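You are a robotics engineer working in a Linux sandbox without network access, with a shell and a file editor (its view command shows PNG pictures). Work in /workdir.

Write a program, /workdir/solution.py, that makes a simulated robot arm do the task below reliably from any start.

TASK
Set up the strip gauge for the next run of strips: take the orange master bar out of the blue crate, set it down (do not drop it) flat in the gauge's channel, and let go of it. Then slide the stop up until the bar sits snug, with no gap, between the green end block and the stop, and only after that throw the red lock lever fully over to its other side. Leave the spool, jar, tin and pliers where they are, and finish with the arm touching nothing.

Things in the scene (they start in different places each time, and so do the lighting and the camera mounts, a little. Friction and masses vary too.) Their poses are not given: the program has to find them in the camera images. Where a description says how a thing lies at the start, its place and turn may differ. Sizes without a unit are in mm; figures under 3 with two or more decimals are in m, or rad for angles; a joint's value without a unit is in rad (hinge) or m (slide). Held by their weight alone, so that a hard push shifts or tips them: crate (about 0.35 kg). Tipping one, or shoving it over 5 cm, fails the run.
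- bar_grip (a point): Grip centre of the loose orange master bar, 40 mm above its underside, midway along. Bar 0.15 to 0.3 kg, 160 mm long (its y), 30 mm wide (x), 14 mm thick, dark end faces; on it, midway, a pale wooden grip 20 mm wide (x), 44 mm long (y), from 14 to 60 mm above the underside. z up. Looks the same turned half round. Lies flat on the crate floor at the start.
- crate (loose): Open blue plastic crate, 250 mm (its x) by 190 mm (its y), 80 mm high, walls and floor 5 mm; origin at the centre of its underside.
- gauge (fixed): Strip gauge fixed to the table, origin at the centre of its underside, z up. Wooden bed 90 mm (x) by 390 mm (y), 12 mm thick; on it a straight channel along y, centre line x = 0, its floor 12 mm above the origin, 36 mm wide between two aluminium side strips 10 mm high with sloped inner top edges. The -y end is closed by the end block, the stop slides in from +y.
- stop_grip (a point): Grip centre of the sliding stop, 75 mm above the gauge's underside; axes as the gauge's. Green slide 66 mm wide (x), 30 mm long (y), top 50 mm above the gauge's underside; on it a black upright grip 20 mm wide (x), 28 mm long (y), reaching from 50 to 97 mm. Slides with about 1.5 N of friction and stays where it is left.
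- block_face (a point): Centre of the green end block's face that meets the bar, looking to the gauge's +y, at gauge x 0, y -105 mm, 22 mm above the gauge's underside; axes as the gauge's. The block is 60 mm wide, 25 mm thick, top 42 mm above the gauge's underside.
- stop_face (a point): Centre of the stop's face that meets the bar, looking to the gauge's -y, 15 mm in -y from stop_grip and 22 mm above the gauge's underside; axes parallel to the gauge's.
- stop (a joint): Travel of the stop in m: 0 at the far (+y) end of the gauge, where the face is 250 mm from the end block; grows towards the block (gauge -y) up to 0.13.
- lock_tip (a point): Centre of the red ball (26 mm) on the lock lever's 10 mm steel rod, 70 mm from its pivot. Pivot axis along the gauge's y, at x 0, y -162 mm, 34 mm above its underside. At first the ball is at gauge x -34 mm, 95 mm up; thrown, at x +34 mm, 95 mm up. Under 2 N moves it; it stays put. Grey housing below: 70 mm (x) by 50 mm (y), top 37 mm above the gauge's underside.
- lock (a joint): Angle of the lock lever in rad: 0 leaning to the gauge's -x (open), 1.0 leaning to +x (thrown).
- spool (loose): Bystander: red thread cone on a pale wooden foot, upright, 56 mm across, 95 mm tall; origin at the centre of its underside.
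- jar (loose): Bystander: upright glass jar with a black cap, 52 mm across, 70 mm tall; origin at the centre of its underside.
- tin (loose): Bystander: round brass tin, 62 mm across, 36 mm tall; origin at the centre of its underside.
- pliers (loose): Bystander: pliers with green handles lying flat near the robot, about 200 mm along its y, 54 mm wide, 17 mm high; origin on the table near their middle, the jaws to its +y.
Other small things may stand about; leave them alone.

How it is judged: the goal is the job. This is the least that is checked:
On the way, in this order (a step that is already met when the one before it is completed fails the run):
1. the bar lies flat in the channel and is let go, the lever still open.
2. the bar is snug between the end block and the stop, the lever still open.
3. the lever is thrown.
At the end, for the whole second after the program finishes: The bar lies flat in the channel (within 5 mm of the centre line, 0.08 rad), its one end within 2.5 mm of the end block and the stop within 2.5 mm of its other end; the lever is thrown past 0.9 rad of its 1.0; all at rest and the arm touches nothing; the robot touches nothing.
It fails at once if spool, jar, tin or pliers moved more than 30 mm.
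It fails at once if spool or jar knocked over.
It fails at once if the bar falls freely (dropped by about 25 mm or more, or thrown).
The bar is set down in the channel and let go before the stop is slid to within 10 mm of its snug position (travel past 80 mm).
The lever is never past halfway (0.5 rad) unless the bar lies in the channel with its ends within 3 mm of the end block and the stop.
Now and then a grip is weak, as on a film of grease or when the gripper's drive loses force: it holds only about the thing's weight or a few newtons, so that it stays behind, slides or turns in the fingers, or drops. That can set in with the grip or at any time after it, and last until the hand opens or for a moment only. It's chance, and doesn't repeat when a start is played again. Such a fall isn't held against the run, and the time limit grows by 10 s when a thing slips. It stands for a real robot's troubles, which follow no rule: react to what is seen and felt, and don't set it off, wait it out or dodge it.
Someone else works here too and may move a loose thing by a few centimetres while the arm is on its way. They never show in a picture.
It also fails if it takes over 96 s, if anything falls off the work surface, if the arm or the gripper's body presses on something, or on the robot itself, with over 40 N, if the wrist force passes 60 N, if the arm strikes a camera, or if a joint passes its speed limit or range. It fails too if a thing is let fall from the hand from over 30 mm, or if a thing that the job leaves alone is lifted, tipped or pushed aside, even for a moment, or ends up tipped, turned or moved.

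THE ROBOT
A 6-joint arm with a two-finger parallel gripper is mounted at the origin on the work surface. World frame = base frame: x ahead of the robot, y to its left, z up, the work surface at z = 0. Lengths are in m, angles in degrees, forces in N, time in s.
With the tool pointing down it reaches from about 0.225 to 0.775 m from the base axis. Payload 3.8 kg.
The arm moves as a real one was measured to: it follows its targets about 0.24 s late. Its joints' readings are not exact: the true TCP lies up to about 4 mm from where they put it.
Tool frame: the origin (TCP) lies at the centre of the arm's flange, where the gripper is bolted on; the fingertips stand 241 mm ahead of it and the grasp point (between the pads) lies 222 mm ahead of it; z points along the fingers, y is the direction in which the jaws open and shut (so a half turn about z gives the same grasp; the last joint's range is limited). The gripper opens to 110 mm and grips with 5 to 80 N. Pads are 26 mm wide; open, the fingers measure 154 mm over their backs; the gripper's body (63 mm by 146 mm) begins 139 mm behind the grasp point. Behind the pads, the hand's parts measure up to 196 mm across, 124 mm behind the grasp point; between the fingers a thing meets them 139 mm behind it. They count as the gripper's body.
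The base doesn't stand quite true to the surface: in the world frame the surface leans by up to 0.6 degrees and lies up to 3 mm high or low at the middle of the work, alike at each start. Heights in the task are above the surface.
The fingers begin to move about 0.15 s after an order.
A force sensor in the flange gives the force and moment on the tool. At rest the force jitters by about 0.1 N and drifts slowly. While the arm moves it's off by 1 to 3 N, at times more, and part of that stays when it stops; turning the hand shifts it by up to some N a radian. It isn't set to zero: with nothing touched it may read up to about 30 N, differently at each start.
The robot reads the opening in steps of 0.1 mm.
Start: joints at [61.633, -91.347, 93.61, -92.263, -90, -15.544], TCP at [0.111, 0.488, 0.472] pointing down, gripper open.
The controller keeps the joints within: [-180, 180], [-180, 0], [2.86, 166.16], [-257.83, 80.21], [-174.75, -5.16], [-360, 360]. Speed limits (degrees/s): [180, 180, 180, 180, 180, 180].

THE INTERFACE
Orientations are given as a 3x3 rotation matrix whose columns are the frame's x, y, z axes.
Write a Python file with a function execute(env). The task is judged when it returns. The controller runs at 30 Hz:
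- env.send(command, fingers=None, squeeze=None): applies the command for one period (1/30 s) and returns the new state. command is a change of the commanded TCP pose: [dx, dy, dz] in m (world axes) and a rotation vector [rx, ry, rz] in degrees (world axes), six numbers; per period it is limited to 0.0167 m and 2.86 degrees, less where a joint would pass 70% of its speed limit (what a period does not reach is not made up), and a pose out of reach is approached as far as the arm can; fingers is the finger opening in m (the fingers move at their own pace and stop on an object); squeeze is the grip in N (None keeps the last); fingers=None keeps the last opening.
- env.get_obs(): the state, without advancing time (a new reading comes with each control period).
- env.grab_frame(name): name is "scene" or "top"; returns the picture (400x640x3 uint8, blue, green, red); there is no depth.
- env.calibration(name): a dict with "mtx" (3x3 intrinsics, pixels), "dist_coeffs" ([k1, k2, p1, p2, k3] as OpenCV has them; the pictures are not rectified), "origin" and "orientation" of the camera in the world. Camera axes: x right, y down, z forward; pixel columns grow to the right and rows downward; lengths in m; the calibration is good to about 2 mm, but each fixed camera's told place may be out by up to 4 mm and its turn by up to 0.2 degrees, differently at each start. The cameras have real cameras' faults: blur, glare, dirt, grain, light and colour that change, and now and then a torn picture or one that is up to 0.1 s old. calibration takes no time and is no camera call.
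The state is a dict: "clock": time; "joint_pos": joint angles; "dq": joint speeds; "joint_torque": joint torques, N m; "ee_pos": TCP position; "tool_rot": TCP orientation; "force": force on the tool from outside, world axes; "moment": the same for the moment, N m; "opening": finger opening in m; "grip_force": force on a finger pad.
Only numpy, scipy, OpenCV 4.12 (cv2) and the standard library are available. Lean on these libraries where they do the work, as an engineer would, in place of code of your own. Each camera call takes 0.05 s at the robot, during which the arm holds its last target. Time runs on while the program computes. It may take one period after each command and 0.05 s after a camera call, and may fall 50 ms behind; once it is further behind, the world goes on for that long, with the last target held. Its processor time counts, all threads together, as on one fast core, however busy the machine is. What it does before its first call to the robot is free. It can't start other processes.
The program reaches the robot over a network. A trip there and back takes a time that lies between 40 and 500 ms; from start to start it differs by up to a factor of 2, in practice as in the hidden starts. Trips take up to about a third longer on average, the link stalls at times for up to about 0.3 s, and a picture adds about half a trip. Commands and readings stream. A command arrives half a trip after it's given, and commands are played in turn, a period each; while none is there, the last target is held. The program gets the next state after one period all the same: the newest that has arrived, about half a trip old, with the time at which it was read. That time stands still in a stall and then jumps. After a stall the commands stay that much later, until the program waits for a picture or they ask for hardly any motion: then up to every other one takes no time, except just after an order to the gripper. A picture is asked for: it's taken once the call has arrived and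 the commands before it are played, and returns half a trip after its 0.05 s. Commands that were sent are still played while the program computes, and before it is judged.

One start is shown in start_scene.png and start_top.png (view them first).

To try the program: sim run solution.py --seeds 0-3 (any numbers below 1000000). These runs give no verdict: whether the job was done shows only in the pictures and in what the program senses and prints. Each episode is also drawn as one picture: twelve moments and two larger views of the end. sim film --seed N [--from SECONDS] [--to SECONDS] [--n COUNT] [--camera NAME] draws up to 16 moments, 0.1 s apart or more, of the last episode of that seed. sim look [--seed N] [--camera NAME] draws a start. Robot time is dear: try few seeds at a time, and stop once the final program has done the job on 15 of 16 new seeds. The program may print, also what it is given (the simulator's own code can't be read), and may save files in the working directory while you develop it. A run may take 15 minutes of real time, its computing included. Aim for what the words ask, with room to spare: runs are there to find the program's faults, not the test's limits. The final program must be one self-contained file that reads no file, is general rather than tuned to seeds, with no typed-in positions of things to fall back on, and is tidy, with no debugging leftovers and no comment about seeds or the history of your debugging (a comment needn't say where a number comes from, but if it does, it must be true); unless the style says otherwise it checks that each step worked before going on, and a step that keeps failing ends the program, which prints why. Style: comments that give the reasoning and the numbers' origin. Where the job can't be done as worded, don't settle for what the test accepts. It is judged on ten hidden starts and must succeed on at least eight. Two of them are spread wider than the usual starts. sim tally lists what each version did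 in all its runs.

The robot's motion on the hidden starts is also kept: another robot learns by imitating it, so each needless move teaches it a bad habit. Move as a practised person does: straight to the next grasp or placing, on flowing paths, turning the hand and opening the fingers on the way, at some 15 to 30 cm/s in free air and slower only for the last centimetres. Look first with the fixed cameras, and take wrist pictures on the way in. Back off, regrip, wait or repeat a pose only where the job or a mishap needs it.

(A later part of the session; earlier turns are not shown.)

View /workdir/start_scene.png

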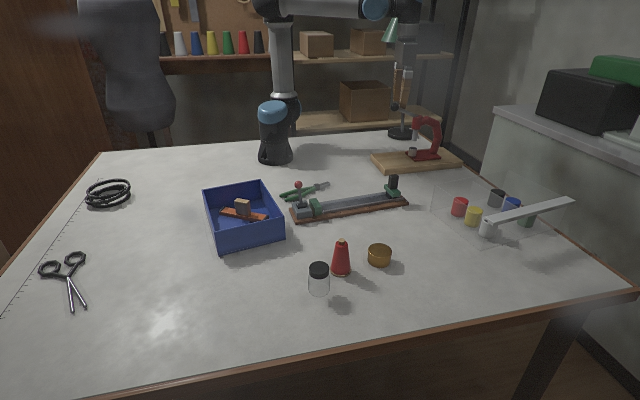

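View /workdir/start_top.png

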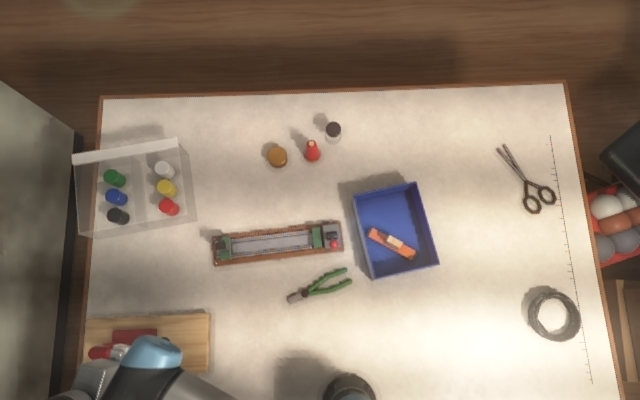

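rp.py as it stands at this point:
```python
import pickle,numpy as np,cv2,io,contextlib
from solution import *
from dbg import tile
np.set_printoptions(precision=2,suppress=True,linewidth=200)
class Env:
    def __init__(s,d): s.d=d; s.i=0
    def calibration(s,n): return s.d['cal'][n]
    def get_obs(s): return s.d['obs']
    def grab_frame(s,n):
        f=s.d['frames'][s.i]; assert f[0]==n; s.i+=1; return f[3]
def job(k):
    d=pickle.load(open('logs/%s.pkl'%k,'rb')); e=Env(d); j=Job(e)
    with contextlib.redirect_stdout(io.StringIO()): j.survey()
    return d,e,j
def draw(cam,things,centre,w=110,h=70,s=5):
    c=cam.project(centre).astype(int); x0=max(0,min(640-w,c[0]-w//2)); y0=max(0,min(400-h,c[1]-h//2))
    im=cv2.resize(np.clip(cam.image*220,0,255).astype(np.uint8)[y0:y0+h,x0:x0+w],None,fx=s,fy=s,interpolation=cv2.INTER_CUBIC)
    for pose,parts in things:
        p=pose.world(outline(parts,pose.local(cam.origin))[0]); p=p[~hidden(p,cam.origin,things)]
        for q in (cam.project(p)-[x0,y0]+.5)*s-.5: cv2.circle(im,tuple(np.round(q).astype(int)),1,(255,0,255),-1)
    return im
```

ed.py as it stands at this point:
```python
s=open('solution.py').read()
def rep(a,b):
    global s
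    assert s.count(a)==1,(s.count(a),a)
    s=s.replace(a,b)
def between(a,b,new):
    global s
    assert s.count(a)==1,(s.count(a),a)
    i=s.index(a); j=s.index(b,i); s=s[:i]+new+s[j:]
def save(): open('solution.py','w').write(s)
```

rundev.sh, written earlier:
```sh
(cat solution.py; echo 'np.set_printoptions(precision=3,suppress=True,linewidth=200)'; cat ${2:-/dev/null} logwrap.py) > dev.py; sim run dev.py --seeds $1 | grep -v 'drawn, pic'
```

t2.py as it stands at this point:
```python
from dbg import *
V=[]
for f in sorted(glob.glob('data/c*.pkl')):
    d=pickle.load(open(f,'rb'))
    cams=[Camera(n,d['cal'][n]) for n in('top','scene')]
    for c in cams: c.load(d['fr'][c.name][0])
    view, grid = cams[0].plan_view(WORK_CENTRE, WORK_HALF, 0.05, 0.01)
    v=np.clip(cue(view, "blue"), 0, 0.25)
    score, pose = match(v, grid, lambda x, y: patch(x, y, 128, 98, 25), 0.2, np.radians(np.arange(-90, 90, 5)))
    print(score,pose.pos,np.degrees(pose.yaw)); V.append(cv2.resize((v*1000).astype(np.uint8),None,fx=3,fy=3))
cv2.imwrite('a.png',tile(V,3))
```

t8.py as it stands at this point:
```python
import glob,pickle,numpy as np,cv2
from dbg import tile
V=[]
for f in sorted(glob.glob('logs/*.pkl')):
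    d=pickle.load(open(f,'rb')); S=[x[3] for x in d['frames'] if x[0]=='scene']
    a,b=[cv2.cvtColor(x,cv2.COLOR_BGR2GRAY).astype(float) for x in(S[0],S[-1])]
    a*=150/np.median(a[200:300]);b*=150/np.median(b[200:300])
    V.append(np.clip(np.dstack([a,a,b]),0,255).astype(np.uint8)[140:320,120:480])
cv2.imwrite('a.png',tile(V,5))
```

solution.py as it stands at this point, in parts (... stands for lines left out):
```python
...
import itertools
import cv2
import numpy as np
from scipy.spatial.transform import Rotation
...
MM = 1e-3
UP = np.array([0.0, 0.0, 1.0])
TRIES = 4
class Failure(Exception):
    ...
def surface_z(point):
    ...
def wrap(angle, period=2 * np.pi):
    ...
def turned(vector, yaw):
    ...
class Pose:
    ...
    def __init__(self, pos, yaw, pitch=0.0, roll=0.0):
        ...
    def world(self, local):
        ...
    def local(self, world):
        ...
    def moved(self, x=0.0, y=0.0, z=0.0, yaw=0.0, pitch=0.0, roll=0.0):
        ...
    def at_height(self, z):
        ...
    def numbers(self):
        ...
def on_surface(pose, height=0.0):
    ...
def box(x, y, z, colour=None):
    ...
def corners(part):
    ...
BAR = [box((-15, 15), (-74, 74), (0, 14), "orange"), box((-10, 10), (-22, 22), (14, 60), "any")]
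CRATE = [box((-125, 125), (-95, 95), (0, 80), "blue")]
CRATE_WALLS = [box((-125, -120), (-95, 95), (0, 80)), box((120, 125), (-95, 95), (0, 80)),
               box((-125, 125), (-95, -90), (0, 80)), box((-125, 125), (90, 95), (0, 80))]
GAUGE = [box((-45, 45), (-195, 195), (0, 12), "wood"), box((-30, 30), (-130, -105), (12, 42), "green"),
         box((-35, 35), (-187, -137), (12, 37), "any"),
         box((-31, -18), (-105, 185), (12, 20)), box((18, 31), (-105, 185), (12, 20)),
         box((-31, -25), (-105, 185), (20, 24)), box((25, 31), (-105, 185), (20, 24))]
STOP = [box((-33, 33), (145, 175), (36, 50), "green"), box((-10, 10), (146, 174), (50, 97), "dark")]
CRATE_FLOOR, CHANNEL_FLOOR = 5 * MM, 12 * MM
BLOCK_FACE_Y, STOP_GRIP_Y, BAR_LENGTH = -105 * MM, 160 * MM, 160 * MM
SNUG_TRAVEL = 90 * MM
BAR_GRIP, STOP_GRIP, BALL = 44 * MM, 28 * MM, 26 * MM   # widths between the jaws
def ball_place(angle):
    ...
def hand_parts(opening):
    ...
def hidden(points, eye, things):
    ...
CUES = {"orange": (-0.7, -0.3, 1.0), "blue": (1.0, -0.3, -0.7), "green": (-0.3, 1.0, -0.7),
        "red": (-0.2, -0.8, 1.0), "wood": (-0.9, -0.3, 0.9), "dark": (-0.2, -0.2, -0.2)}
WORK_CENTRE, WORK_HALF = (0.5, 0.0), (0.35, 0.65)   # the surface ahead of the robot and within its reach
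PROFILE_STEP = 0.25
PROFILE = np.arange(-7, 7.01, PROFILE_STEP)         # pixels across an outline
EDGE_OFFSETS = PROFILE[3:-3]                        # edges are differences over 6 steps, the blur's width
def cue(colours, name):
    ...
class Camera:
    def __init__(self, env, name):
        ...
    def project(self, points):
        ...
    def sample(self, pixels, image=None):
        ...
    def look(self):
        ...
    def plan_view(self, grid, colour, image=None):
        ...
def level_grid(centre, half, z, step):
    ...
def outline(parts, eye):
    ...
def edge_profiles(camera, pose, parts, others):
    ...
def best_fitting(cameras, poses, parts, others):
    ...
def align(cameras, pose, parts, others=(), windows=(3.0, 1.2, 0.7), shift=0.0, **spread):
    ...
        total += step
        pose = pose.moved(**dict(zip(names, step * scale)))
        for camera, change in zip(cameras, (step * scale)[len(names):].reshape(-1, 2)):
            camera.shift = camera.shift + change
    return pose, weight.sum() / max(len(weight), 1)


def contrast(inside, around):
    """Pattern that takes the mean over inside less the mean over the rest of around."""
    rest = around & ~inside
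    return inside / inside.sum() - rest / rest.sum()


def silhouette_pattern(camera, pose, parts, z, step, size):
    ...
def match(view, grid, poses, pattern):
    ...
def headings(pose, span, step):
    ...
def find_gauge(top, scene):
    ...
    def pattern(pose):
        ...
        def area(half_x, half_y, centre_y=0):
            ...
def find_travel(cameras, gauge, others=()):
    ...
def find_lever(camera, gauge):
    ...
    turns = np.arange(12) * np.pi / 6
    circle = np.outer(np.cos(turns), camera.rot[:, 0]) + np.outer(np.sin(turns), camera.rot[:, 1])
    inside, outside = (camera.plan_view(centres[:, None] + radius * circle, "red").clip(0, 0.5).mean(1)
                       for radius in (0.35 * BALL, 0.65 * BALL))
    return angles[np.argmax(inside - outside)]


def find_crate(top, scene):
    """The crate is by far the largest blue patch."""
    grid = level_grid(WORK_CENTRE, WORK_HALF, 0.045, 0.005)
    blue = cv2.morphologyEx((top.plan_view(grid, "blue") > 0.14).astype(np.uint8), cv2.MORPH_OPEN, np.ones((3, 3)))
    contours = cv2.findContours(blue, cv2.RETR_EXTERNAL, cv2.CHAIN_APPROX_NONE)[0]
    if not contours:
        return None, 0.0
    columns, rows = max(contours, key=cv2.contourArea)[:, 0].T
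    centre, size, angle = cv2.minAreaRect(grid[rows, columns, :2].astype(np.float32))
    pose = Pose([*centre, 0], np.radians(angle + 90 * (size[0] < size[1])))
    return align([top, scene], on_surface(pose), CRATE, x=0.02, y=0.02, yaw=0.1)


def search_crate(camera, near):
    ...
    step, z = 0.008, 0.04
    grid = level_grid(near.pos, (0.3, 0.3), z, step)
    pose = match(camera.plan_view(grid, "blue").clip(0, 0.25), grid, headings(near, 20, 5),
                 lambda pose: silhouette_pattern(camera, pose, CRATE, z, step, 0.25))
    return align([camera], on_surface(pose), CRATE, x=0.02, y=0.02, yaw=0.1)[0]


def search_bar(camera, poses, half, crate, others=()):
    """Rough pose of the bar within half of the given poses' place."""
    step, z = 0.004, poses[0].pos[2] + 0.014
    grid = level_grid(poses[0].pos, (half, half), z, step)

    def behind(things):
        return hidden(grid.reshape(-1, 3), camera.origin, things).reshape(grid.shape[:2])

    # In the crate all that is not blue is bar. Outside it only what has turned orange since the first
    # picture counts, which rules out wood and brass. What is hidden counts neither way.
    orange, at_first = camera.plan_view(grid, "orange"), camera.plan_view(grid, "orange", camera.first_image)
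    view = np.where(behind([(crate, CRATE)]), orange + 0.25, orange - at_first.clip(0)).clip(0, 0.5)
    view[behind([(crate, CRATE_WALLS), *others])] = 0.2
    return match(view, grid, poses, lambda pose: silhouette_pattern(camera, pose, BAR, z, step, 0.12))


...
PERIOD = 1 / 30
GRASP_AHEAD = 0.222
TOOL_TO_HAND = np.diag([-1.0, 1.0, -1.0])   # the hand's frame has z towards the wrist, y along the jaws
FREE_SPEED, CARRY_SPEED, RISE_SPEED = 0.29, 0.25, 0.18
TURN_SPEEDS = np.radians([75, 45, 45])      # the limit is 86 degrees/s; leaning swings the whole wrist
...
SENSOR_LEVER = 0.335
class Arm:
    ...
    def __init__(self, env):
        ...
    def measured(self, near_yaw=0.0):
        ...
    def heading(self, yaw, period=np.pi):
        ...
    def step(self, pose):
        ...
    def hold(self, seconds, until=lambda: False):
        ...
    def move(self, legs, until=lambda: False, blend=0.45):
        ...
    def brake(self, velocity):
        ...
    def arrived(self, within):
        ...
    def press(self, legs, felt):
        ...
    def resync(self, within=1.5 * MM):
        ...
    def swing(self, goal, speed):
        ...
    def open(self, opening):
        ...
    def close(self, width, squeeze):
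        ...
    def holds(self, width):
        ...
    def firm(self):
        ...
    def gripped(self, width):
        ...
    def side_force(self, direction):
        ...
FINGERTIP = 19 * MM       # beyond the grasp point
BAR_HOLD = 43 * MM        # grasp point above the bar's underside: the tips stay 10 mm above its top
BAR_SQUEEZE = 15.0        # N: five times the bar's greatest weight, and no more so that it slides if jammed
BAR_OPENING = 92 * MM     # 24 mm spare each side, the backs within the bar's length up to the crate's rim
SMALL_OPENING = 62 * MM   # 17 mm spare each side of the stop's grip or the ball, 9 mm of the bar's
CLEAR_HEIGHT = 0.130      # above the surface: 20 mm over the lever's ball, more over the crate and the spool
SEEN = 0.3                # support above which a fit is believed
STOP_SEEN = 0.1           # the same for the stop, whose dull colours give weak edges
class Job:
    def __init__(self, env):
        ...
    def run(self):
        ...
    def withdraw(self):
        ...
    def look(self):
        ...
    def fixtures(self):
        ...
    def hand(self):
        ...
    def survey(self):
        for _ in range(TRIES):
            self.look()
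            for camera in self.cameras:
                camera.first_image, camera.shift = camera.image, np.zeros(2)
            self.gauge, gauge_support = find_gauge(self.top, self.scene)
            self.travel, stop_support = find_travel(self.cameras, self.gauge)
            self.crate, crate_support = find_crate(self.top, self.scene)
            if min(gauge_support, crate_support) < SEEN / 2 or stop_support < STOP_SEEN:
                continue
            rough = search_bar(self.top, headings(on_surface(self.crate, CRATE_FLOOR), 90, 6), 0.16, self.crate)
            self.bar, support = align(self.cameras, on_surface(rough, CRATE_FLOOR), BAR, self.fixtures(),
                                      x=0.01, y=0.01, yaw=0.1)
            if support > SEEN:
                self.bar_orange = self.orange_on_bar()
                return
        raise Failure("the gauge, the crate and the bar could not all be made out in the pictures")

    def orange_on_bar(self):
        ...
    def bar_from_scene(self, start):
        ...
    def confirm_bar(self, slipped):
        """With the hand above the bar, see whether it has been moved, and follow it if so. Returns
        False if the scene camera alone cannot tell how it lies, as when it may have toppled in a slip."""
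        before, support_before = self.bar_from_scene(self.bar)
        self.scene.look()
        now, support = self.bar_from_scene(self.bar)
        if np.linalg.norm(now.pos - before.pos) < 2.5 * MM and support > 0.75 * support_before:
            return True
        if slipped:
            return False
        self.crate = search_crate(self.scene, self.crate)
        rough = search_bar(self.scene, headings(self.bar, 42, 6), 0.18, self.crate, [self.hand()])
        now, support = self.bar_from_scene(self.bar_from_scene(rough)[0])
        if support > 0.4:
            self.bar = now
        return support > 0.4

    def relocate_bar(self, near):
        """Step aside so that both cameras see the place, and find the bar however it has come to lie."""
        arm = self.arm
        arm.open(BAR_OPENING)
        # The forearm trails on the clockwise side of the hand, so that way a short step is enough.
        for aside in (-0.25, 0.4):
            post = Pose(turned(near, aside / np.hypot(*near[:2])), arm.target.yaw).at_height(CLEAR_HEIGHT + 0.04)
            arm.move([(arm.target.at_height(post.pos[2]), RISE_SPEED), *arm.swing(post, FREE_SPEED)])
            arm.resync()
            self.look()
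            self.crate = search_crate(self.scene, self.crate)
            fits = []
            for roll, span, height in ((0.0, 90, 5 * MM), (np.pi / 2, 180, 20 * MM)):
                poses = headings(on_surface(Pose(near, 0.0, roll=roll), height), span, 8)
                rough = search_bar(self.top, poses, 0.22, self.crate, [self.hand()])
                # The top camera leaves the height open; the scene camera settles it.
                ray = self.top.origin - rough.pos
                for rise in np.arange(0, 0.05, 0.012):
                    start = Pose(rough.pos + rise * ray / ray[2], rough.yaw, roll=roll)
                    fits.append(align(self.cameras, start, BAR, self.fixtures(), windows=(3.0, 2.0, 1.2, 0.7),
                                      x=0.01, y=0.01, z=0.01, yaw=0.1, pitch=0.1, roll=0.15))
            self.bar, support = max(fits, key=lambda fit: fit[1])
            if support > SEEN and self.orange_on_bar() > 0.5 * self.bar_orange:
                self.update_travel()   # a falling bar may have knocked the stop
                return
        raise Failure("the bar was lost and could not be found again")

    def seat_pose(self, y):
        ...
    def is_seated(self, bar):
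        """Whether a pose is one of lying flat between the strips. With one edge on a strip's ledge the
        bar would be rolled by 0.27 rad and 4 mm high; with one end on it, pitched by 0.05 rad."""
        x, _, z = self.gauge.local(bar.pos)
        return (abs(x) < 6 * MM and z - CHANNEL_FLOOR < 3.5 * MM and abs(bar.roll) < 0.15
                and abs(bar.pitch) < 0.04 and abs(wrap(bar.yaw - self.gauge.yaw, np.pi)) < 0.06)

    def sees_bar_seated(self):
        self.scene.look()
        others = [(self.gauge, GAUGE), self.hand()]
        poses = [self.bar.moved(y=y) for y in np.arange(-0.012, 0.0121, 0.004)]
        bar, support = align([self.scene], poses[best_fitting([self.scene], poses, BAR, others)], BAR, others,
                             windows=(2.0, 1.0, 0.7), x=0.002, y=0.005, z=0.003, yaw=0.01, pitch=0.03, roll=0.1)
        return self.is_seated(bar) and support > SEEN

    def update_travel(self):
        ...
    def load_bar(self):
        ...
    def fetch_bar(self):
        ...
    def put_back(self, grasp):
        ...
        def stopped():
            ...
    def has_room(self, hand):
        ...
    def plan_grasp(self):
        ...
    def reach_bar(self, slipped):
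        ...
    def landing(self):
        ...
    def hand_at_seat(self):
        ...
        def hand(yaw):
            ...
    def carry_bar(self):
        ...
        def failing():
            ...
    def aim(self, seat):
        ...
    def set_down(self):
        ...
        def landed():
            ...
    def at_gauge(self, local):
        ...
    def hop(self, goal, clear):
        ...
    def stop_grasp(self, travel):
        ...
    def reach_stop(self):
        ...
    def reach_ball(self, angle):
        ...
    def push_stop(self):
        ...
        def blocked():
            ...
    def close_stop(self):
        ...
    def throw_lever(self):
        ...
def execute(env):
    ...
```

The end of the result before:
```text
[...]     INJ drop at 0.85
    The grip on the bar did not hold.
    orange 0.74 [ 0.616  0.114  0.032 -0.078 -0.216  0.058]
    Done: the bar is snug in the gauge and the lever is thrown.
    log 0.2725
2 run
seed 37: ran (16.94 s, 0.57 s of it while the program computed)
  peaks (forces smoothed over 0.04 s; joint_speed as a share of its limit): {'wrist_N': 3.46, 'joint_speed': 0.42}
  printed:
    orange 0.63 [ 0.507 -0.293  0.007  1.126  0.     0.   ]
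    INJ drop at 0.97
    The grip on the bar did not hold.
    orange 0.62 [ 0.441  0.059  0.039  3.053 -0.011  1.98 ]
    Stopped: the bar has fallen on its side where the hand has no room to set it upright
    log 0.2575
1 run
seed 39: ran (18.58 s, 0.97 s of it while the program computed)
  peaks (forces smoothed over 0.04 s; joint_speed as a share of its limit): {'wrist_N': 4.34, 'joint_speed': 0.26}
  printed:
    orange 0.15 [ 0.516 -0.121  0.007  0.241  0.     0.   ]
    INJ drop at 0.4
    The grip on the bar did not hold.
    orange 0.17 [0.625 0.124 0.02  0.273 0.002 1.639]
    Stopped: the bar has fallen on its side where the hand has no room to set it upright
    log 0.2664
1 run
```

```bash
cd /workdir; bash rundev.sh 20 inj_drop.py; bash rundev.sh 41-43 inj_off.py; python3 -m pyflakes solution.py 2>&1 | head -3; grep -n "DBG\|seed" solution.py
```

```text
seed 20: ran (38.16 s, 0.61 s of it while the program computed)
  peaks (forces smoothed over 0.04 s; joint_speed as a share of its limit): {'wrist_N': 20.83, 'joint_speed': 0.59}
  printed:
    orange 0.63 [ 0.529 -0.21   0.007  0.311  0.     0.   ]
    INJ drop at 0.6
    The grip on the bar did not hold.
    orange 0.54 [ 0.56   0.05   0.018 -0.114 -0.     1.638]
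    Done: the bar is snug in the gauge and the lever is thrown.
    log 0.2818
1 run
seed 41: ran (28.23 s, 0.28 s of it while the program computed)
  peaks (forces smoothed over 0.04 s; joint_speed as a share of its limit): {'wrist_N': 20.52, 'joint_speed': 0.38}
  printed:
    INJ offset -12
    Done: the bar is snug in the gauge and the lever is thrown.
    log 0.2496
seed 42: ran (28.31 s, 0.38 s of it while the program computed)
  peaks (forces smoothed over 0.04 s; joint_speed as a share of its limit): {'wrist_N': 34.29, 'joint_speed': 0.33}
  printed:
    INJ offset 12
    Done: the bar is snug in the gauge and the lever is thrown.
    log 0.2603
seed 43: ran (27.91 s, 0.64 s of it while the program computed)
  peaks (forces smoothed over 0.04 s; joint_speed as a share of its limit): {'wrist_N': 32.46, 'joint_speed': 0.46}
  printed:
    INJ offset 9
    Done: the bar is snug in the gauge and the lever is thrown.
    log 0.2841
3 run
```

```bash
cd /workdir; sim run solution.py --seeds 1000-1007 | grep -v drawn; sim run solution.py --seeds 1008-1015 | grep -v drawn
```

```text
seed 1000: ran (25.85 s, 0.31 s of it while the program computed)
  peaks (forces smoothed over 0.04 s; joint_speed as a share of its limit): {'wrist_N': 18.36, 'joint_speed': 0.36}
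  printed:
    Done: the bar is snug in the gauge and the lever is thrown.
seed 1001: ran (7.25 s, 1.13 s of it while the program computed)
  peaks (forces smoothed over 0.04 s; joint_speed as a share of its limit): {'wrist_N': 0.8, 'joint_speed': 0.13}
  printed:
    Stopped: the gauge, the crate and the bar could not all be made out in the pictures
seed 1002: ran (24.68 s, 0.28 s of it while the program computed)
  peaks (forces smoothed over 0.04 s; joint_speed as a share of its limit): {'wrist_N': 20.02, 'joint_speed': 0.35}
  printed:
    Done: the bar is snug in the gauge and the lever is thrown.
seed 1003: ran (24.15 s, 0.27 s of it while the program computed)
  peaks (forces smoothed over 0.04 s; joint_speed as a share of its limit): {'wrist_N': 16.85, 'joint_speed': 0.43}
  printed:
    Done: the bar is snug in the gauge and the lever is thrown.
seed 1004: ran (23.65 s, 0.33 s of it while the program computed)
  peaks (forces smoothed over 0.04 s; joint_speed as a share of its limit): {'wrist_N': 26.8, 'joint_speed': 0.41}
  printed:
    Done: the bar is snug in the gauge and the lever is thrown.
seed 1005: ran (23.84 s, 0.33 s of it while the program computed)
  peaks (forces smoothed over 0.04 s; joint_speed as a share of its limit): {'wrist_N': 20.15, 'joint_speed': 0.4}
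  printed:
    Done: the bar is snug in the gauge and the lever is thrown.
seed 1006: ran (27.42 s, 0.25 s of it while the program computed)
  peaks (forces smoothed over 0.04 s; joint_speed as a share of its limit): {'wrist_N': 16.22, 'joint_speed': 0.4}
  printed:
    The grip on the bar did not hold.
    Done: the bar is snug in the gauge and the lever is thrown.
seed 1007: ran (23.49 s, 0.31 s of it while the program computed)
  peaks (forces smoothed over 0.04 s; joint_speed as a share of its limit): {'wrist_N': 15.51, 'joint_speed': 0.32}
  printed:
    Done: the bar is snug in the gauge and the lever is thrown.
8 run
seed 1008: ran (24.67 s, 0.31 s of it while the program computed)
  peaks (forces smoothed over 0.04 s; joint_speed as a share of its limit): {'wrist_N': 13.37, 'joint_speed': 0.31}
  printed:
    Done: the bar is snug in the gauge and the lever is thrown.
seed 1009: ran (24.32 s, 0.26 s of it while the program computed)
  peaks (forces smoothed over 0.04 s; joint_speed as a share of its limit): {'wrist_N': 14.89, 'joint_speed': 0.43}
  printed:
    Done: the bar is snug in the gauge and the lever is thrown.
seed 1010: ran (24.17 s, 0.28 s of it while the program computed)
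  peaks (forces smoothed over 0.04 s; joint_speed as a share of its limit): {'wrist_N': 12.33, 'joint_speed': 0.32}
  printed:
    Done: the bar is snug in the gauge and the lever is thrown.
seed 1011: ran (22.94 s, 0.28 s of it while the program computed)
  peaks (forces smoothed over 0.04 s; joint_speed as a share of its limit): {'wrist_N': 20.8, 'joint_speed': 0.29}
  printed:
    Done: the bar is snug in the gauge and the lever is thrown.
seed 1012: ran (24.32 s, 0.28 s of it while the program computed)
  peaks (forces smoothed over 0.04 s; joint_speed as a share of its limit): {'wrist_N': 20.38, 'joint_speed': 0.4}
  printed:
    Done: the bar is snug in the gauge and the lever is thrown.
seed 1013: ran (24.72 s, 0.38 s of it while the program computed)
  peaks (forces smoothed over 0.04 s; joint_speed as a share of its limit): {'wrist_N': 18.06, 'joint_speed': 0.31}
  printed:
    Done: the bar is snug in the gauge and the lever is thrown.
seed 1014: ran (24.58 s, 0.33 s of it while the program computed)
  peaks (forces smoothed over 0.04 s; joint_speed as a share of its limit): {'wrist_N': 9.71, 'joint_speed': 0.29}
  printed:
    Done: the bar is snug in the gauge and the lever is thrown.
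seed 1015: ran (38.45 s, 0.49 s of it while the program computed)
  peaks (forces smoothed over 0.04 s; joint_speed as a share of its limit): {'wrist_N': 20.97, 'joint_speed': 0.25}
  printed:
    The bar does not seem to lie flat in the channel.
    Done: the bar is snug in the gauge and the lever is thrown.
8 run
```

```bash
cd /workdir; cat > inj_dbg.py <<'E'
_is=Job.is_seated; _al=align; _aim=Job.aim
def is_s(self,b):
    print('seated?',self.gauge.local(b.pos)*1e3,b.pitch,b.roll); return _is(self,b)
def aim(self,s):
    r=_aim(self,s); print('aim',(r.pos-s.pos)*1e3); return r
def align(c,p,parts,*a,**k):
    r=_al(c,p,parts,*a,**k); print('  fit',{id(BAR):'bar',id(GAUGE):'gauge',id(STOP):'stop',id(CRATE):'crate'}[id(parts)],r[0].numbers(),'%.2f'%r[1]); return r
Job.is_seated=is_s; Job.aim=aim
E
cp $(ls -t pics/film_*_1015.png | head -1) f1015.png; bash rundev.sh 1001 inj_dbg.py;  bash rundev.sh 1015 inj_dbg.py
```

View /workdir/f1015.png

```text
seed 1001: ran (7.82 s, 1.38 s of it while the program computed)
  peaks (forces smoothed over 0.04 s; joint_speed as a share of its limit): {'wrist_N': 0.8, 'joint_speed': 0.13}
  printed:
      fit gauge [ 0.549  0.14   0.002 -0.183  0.     0.   ] 0.56
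      fit gauge [ 0.547  0.142  0.002 -0.182  0.     0.   ] 0.51
      fit stop [ 0.543  0.119  0.002 -0.182  0.     0.   ] 0.19
      fit crate [ 0.748 -0.175  0.003  1.726  0.     0.   ] 0.04
      fit gauge [ 0.549  0.14   0.002 -0.183  0.     0.   ] 0.56
      fit gauge [ 0.547  0.142  0.002 -0.182  0.     0.   ] 0.51
      fit stop [ 0.543  0.119  0.002 -0.182  0.     0.   ] 0.19
      fit crate [ 0.749 -0.174  0.003  1.729  0.     0.   ] 0.04
      fit gauge [ 0.549  0.14   0.002 -0.183  0.     0.   ] 0.57
      fit gauge [ 0.547  0.142  0.002 -0.182  0.     0.   ] 0.52
      fit stop [ 0.543  0.119  0.002 -0.182  0.     0.   ] 0.19
      fit crate [ 0.748 -0.175  0.003  1.726  0.     0.   ] 0.04
      fit gauge [ 0.549  0.14   0.002 -0.183  0.     0.   ] 0.56
      fit gauge [ 0.547  0.142  0.002 -0.182  0.     0.   ] 0.50
      fit stop [ 0.543  0.119  0.002 -0.182  0.     0.   ] 0.19
      fit crate [ 0.748 -0.174  0.003  1.73   0.     0.   ] 0.04
    Stopped: the gauge, the crate and the bar could not all be made out in the pictures
    log 0.2680
1 run
seed 1015: ran (38.96 s, 0.6 s of it while the program computed)
  peaks (forces smoothed over 0.04 s; joint_speed as a share of its limit): {'wrist_N': 20.97, 'joint_speed': 0.25}
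  printed:
      fit gauge [ 0.49   0.14   0.002 -0.18   0.     0.   ] 0.40
      fit gauge [ 0.489  0.138  0.002 -0.179  0.     0.   ] 0.38
      fit stop [ 0.484  0.111  0.002 -0.179  0.     0.   ] 0.17
      fit crate [ 0.598 -0.193  0.002  0.435  0.     0.   ] 0.48
      fit bar [ 0.595 -0.201  0.007  0.215  0.     0.   ] 0.69
      fit bar [ 0.597 -0.201  0.007  0.215  0.     0.   ] 0.65
      fit bar [ 0.597 -0.201  0.007  0.217  0.     0.   ] 0.49
      fit bar [ 0.487  0.123  0.071 -0.179  0.     0.   ] 0.61
    aim [-1.571  0.762  0.   ]
      fit bar [ 0.487  0.123  0.011 -0.179  0.005  0.241] 0.72
    seated? [  0.768 -15.611   8.82 ] 0.004822840468834772 0.24124433111882282
    The bar does not seem to lie flat in the channel.
      fit crate [ 0.599 -0.193  0.002  0.435  0.     0.   ] 0.35
      fit bar [ 0.485  0.124  0.008 -0.189  0.013  0.236] 0.57
      fit bar [ 0.485  0.124  0.008 -0.189  0.013  0.236] 0.57
      fit bar [ 0.487  0.124  0.012 -0.186  0.008 -0.008] 0.52
      fit bar [ 0.485  0.123  0.021 -0.182  0.002 -0.008] 0.44
      fit bar [ 0.477  0.12   0.063 -0.182 -0.001 -0.01 ] 0.28
      fit bar [ 0.486  0.112  0.018 -1.611  0.006  1.599] 0.14
      fit bar [ 0.482  0.113  0.035 -1.663 -0.034  1.47 ] 0.18
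      fit bar [ 0.48   0.113  0.04  -1.643 -0.042  1.493] 0.17
      fit bar [ 0.477  0.113  0.057 -1.621  0.006  1.518] 0.16
      fit bar [ 0.476  0.105  0.06  -1.645 -0.005  1.607] 0.13
      fit stop [ 0.484  0.11   0.002 -0.179  0.     0.   ] 0.31
    seated? [ -2.339 -14.663   5.975] 0.013297855441807095 0.23600988133848405
      fit bar [ 0.484  0.124  0.008 -0.196  0.013  0.236] 0.67
      fit bar [ 0.484  0.124  0.008 -0.195  0.013  0.236] 0.68
      fit bar [ 0.487  0.123  0.082 -0.178  0.     0.   ] 0.43
    aim [ 8.459 -1.885  0.   ]
      fit bar [ 0.488  0.122  0.01  -0.179  0.005 -0.038] 0.65
    seated? [  1.17  -16.26    7.917] 0.004751365193645107 -0.03847415245944104
      fit stop [ 0.474  0.05   0.002 -0.179  0.     0.   ] 0.34
    Done: the bar is snug in the gauge and the lever is thrown.
    log 0.2616
1 run
```

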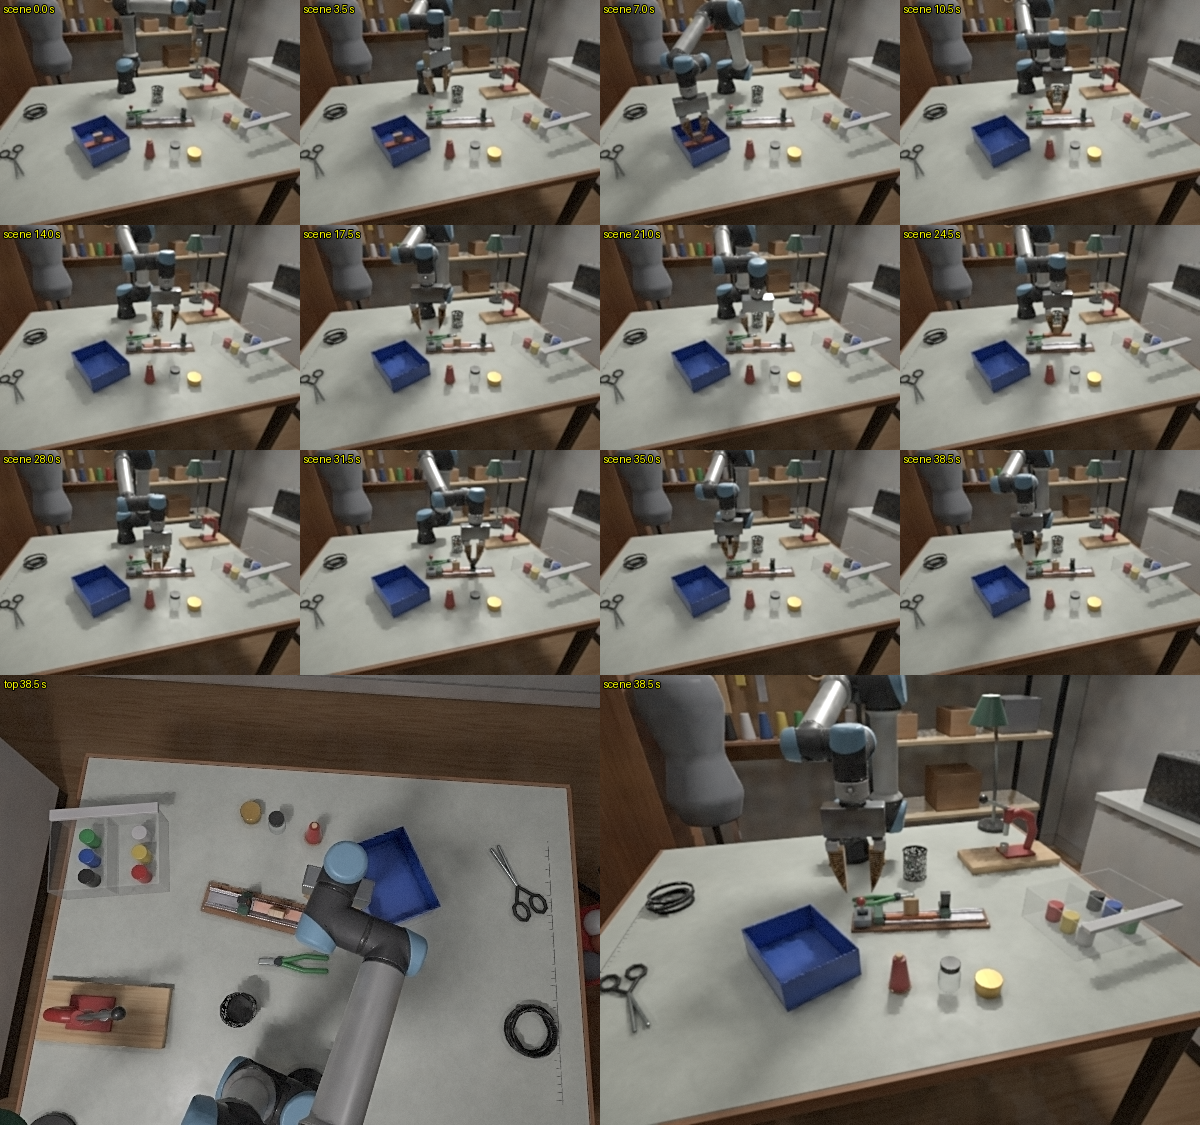

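```bash
cd /workdir; cat > t10.py <<'E'
from rp import *
d=pickle.load(open('logs/0.2680.pkl','rb')); e=Env(d); j=Job(e); j.look()
g=level_grid(WORK_CENTRE, WORK_HALF, 0.045, 0.005); v=j.top.plan_view(g,'blue')
im=cv2.cvtColor(np.clip(v*400,0,255).astype(np.uint8),cv2.COLOR_GRAY2BGR); im[v>.14,2]=255; im[v>.14,0]=0
cv2.imwrite('a.png',np.vstack([np.hstack([d['frames'][0][3],d['frames'][1][3]]),cv2.resize(im,(1280,690))]))
E
python3 t10.py
```

View /workdir/a.png

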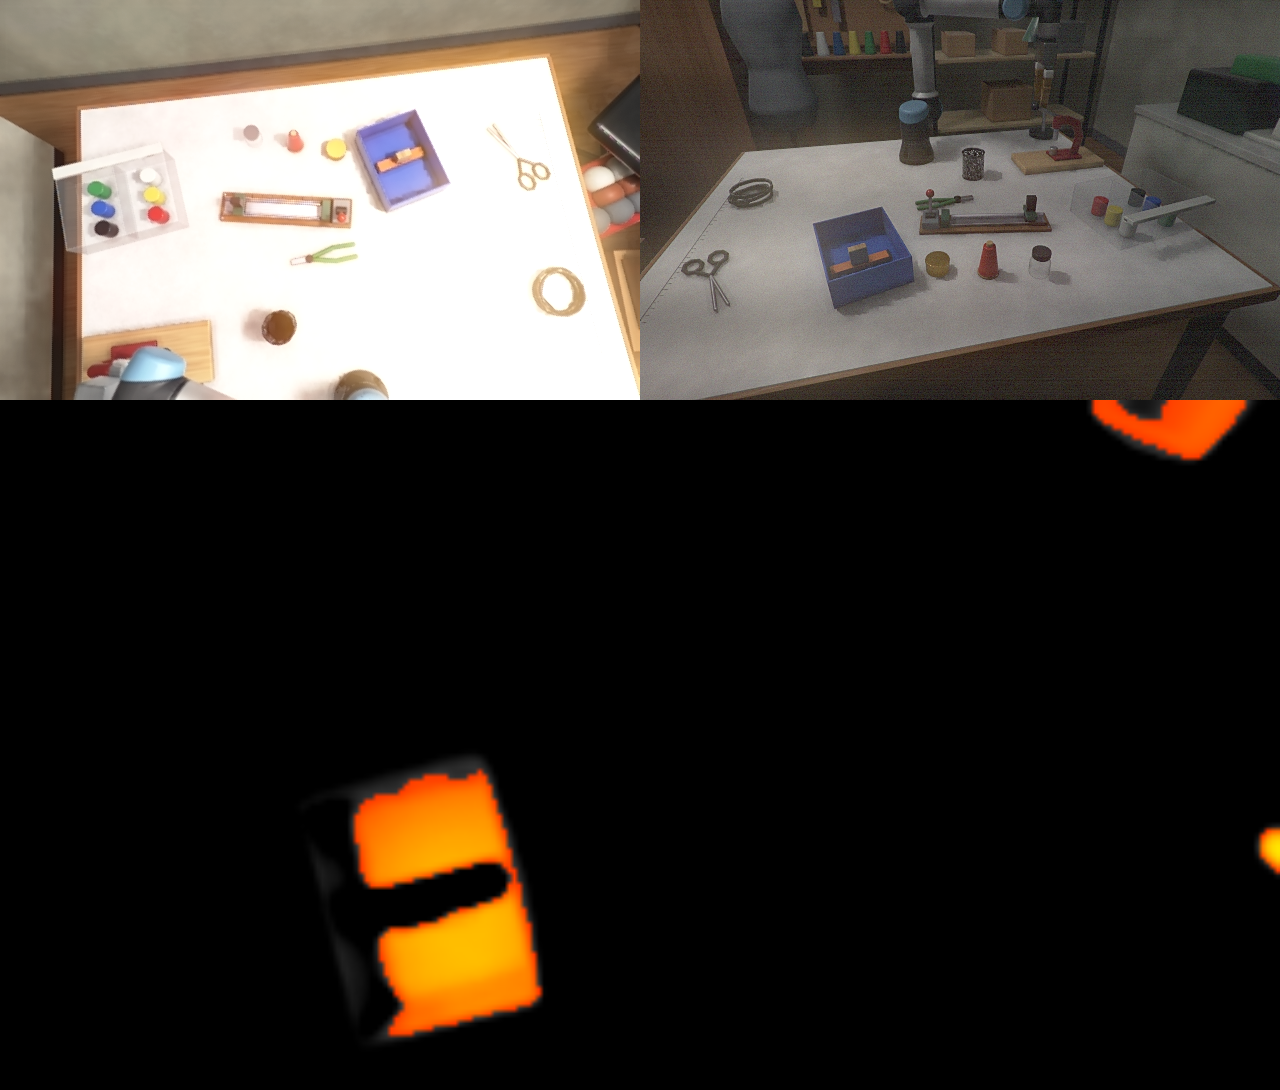

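```bash
cd /workdir; python3 - <<'E'
from ed import *
between('def find_crate','def search_bar','''def search_crate(camera, near, span=20):
    """Rough pose of the crate within some 0.15 m and span degrees of a pose."""
    step, z = 0.008, 0.04
    grid = level_grid(near.pos, (0.3, 0.3), z, step)
    return on_surface(match(camera.plan_view(grid, "blue").clip(0, 0.25), grid, headings(near, span, 6),
                            lambda pose: silhouette_pattern(camera, pose, CRATE, z, step, 0.25)))


def fit_crate(cameras, rough):
    return align(cameras, rough, CRATE, x=0.02, y=0.02, yaw=0.1)


def find_crate(cameras):
    """The crate is by far the largest blue patch. Glare can wash it out in either picture, so each
    camera proposes a pose and the one that fits both best is kept."""
    grid = level_grid(WORK_CENTRE, WORK_HALF, 0.045, 0.01)
    blue = cv2.blur(sum(camera.plan_view(grid, "blue").clip(0, 0.25) for camera in cameras), (21, 21),
                    borderType=cv2.BORDER_CONSTANT)
    near = on_surface(Pose(grid.reshape(-1, 3)[np.argmax(blue)], 0.0))
    return best_supported(fit_crate(cameras, search_crate(camera, near, 90)) for camera in cameras)


''')
rep('''def contrast(''','''def best_supported(fits):
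    return max(fits, key=lambda fit: fit[1])


def contrast(''')
rep("max(fits, key=lambda fit: fit[1])\n            if","best_supported(fits)\n            if")
rep("find_crate(self.top, self.scene)","find_crate(self.cameras)")
import ed
ed.s=ed.s.replace("self.crate = search_crate(self.scene, self.crate)","self.crate = fit_crate([self.scene], search_crate(self.scene, self.crate))[0]")
between('''            rough = search_bar(self.top, headings(on_surface(self.crate''','''            if support > SEEN:
                self.bar_orange''','''            poses = headings(on_surface(self.crate, CRATE_FLOOR), 90, 6)
            self.bar, support = best_supported(
                align(self.cameras, on_surface(search_bar(camera, poses, 0.16, self.crate), CRATE_FLOOR), BAR,
                      self.fixtures(), x=0.01, y=0.01, yaw=0.1) for camera in self.cameras)
''')
between('''        """Whether a pose is one of lying flat''','    def sees_bar_seated','''        """Whether a pose is one of lying flat between the strips. With one edge on a strip's ledge the
        bar would be rolled by 0.27 rad and 4 mm high; with one end on it, pitched by 0.05 rad."""
        x, _, z = self.gauge.local(bar.pos) - CHANNEL_FLOOR * UP
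        # The grip's pale top can vanish against the surface, which looks like a roll towards the scene
        # camera; such a roll is only believed if the bar is also raised.
        towards_camera = bar.rot[:2, 2] @ (self.scene.origin - bar.pos)[:2] > 0
        rolled = abs(bar.roll) > 0.13 and (z > 0.5 * MM or not towards_camera)
        return (abs(x) < 6 * MM and z < 3.5 * MM and not rolled and abs(bar.pitch) < 0.04
                and abs(wrap(bar.yaw - self.gauge.yaw, np.pi)) < 0.06)

''')
save()
E
cat > t11.py <<'E'
from rp import *
import glob,time,sys
from multiprocessing import Pool
class E2:
    def __init__(s,d,fr): s.d=d; s.fr=fr
    def calibration(s,n): return s.d['cal'][n]
    def get_obs(s): return s.d['obs']
    def grab_frame(s,n): return s.fr[n]
def one(f):
    d=pickle.load(open(f,'rb')); fr={n:d['fr'][n][0] for n in d['fr']} if 'fr' in d else {x[0]:x[3] for x in d['frames'][:2]}
    rng=np.random.default_rng(int(d['cal']['top']['origin'][1]*1e6)); out=[]
    j0=Job(E2(d,fr)); t=time.time()
    try: j0.survey()
    except Failure: return [f+' BASE FAIL']
    t=time.time()-t
    sup=(find_gauge(j0.top,j0.scene)[1],find_travel(j0.cameras,j0.gauge)[1],find_crate(j0.cameras)[1],align(j0.cameras,j0.bar,BAR,j0.fixtures(),x=.01,y=.01,yaw=.1)[1])
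    for k in range(6):
        g={}; desc=[]
        for n,im in fr.items():
            m=np.median(im[200:300,200:450]); tgt=rng.choice([70,150,330,400]) if m<245 else m; gain=tgt/m*(1+rng.uniform(-.12,.12,3)); veil=rng.uniform(0,25)*tgt/250
            x=cv2.GaussianBlur(im.astype(np.float32),(0,0),rng.uniform(.2,.9))*gain+veil+rng.normal(0,rng.uniform(0,7),im.shape)
            g[n]=np.clip(x,0,255).astype(np.uint8); desc.append((n,int(m),int(tgt)))
        j=Job(E2(d,g))
        try: j.survey()
        except Failure: out.append('%s FAIL %s'%(f,desc)); continue
        e=np.array([np.linalg.norm(j.gauge.pos-j0.gauge.pos),abs(wrap(j.gauge.yaw-j0.gauge.yaw))*.2,np.linalg.norm(j.bar.pos-j0.bar.pos),abs(wrap(j.bar.yaw-j0.bar.yaw,np.pi))*.08,abs(j.travel-j0.travel),np.linalg.norm(j.crate.pos-j0.crate.pos)/3])*1e3
        if e.max()>4: out.append('%s %s %s'%(f,e,desc))
    return out+[(t,*sup)]
with Pool(4) as p: R=sum(p.map(one,sorted(glob.glob('data/c*.pkl')+glob.glob('logs/*.pkl'))),[])
print(*[r for r in R if isinstance(r,str)],sep='\n'); A=np.array([r for r in R if not isinstance(r,str)]); print(len(A),A.min(0),A.mean(0))
E
python3 t11.py
```

```text
data/c000.pkl [0.89 0.47 0.46 0.16 1.12 5.09] [('scene', 212, 400), ('top', 222, 400)]
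logs/0.2496.pkl FAIL [('top', 181, 400), ('scene', 131, 330)]
logs/0.2496.pkl FAIL [('top', 181, 330), ('scene', 131, 150)]
logs/0.2496.pkl FAIL [('top', 181, 400), ('scene', 131, 330)]
logs/0.2558.pkl [  1.84 627.45   1.8    1.42  12.13   1.18] [('top', 166, 330), ('scene', 137, 400)]
logs/0.2558.pkl FAIL [('top', 166, 400), ('scene', 137, 330)]
logs/0.2587.pkl FAIL [('top', 168, 70), ('scene', 184, 400)]
logs/0.2603.pkl FAIL [('top', 145, 400), ('scene', 170, 400)]
logs/0.2603.pkl FAIL [('top', 145, 400), ('scene', 170, 400)]
logs/0.2616.pkl FAIL [('top', 215, 150), ('scene', 116, 400)]
logs/0.2619.pkl FAIL [('top', 202, 70), ('scene', 131, 400)]
logs/0.2620.pkl [0.4  0.77 1.49 6.53 0.52 1.23] [('top', 160, 400), ('scene', 120, 70)]
logs/0.2680.pkl FAIL [('top', 255, 255), ('scene', 122, 330)]
logs/0.2680.pkl FAIL [('top', 255, 255), ('scene', 122, 400)]
logs/0.2680.pkl FAIL [('top', 255, 255), ('scene', 122, 400)]
logs/0.2702.pkl FAIL [('top', 198, 70), ('scene', 171, 400)]
logs/0.2702.pkl FAIL [('top', 198, 150), ('scene', 171, 400)]
logs/0.2702.pkl FAIL [('top', 198, 150), ('scene', 171, 330)]
logs/0.2725.pkl FAIL [('top', 167, 400), ('scene', 132, 330)]
logs/0.2725.pkl FAIL [('top', 167, 400), ('scene', 132, 330)]
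logs/0.2810.pkl [  1.37 627.94   0.7    0.33  15.75   1.37] [('top', 188, 400), ('scene', 129, 150)]
logs/0.2810.pkl FAIL [('top', 188, 330), ('scene', 129, 70)]
logs/0.2815.pkl FAIL [('top', 185, 150), ('scene', 138, 400)]
logs/0.2815.pkl FAIL [('top', 185, 330), ('scene', 138, 330)]
logs/0.2815.pkl FAIL [('top', 185, 150), ('scene', 138, 400)]
logs/0.2815.pkl FAIL [('top', 185, 70), ('scene', 138, 330)]
logs/0.2822.pkl FAIL [('top', 148, 400), ('scene', 161, 70)]
logs/0.2841.pkl [0.5  0.79 0.69 5.67 0.37 1.67] [('top', 154, 400), ('scene', 125, 70)]
logs/0.2841.pkl [0.15 1.09 1.47 5.05 0.66 1.48] [('top', 154, 400), ('scene', 125, 400)]
logs/0.2847.pkl FAIL [('top', 179, 70), ('scene', 171, 400)]
logs/0.2847.pkl FAIL [('top', 179, 330), ('scene', 171, 400)]
logs/0.2847.pkl FAIL [('top', 179, 400), ('scene', 171, 330)]
50 [0.43 0.34 0.15 0.26 0.46] [0.66 0.43 0.21 0.43 0.66]
```

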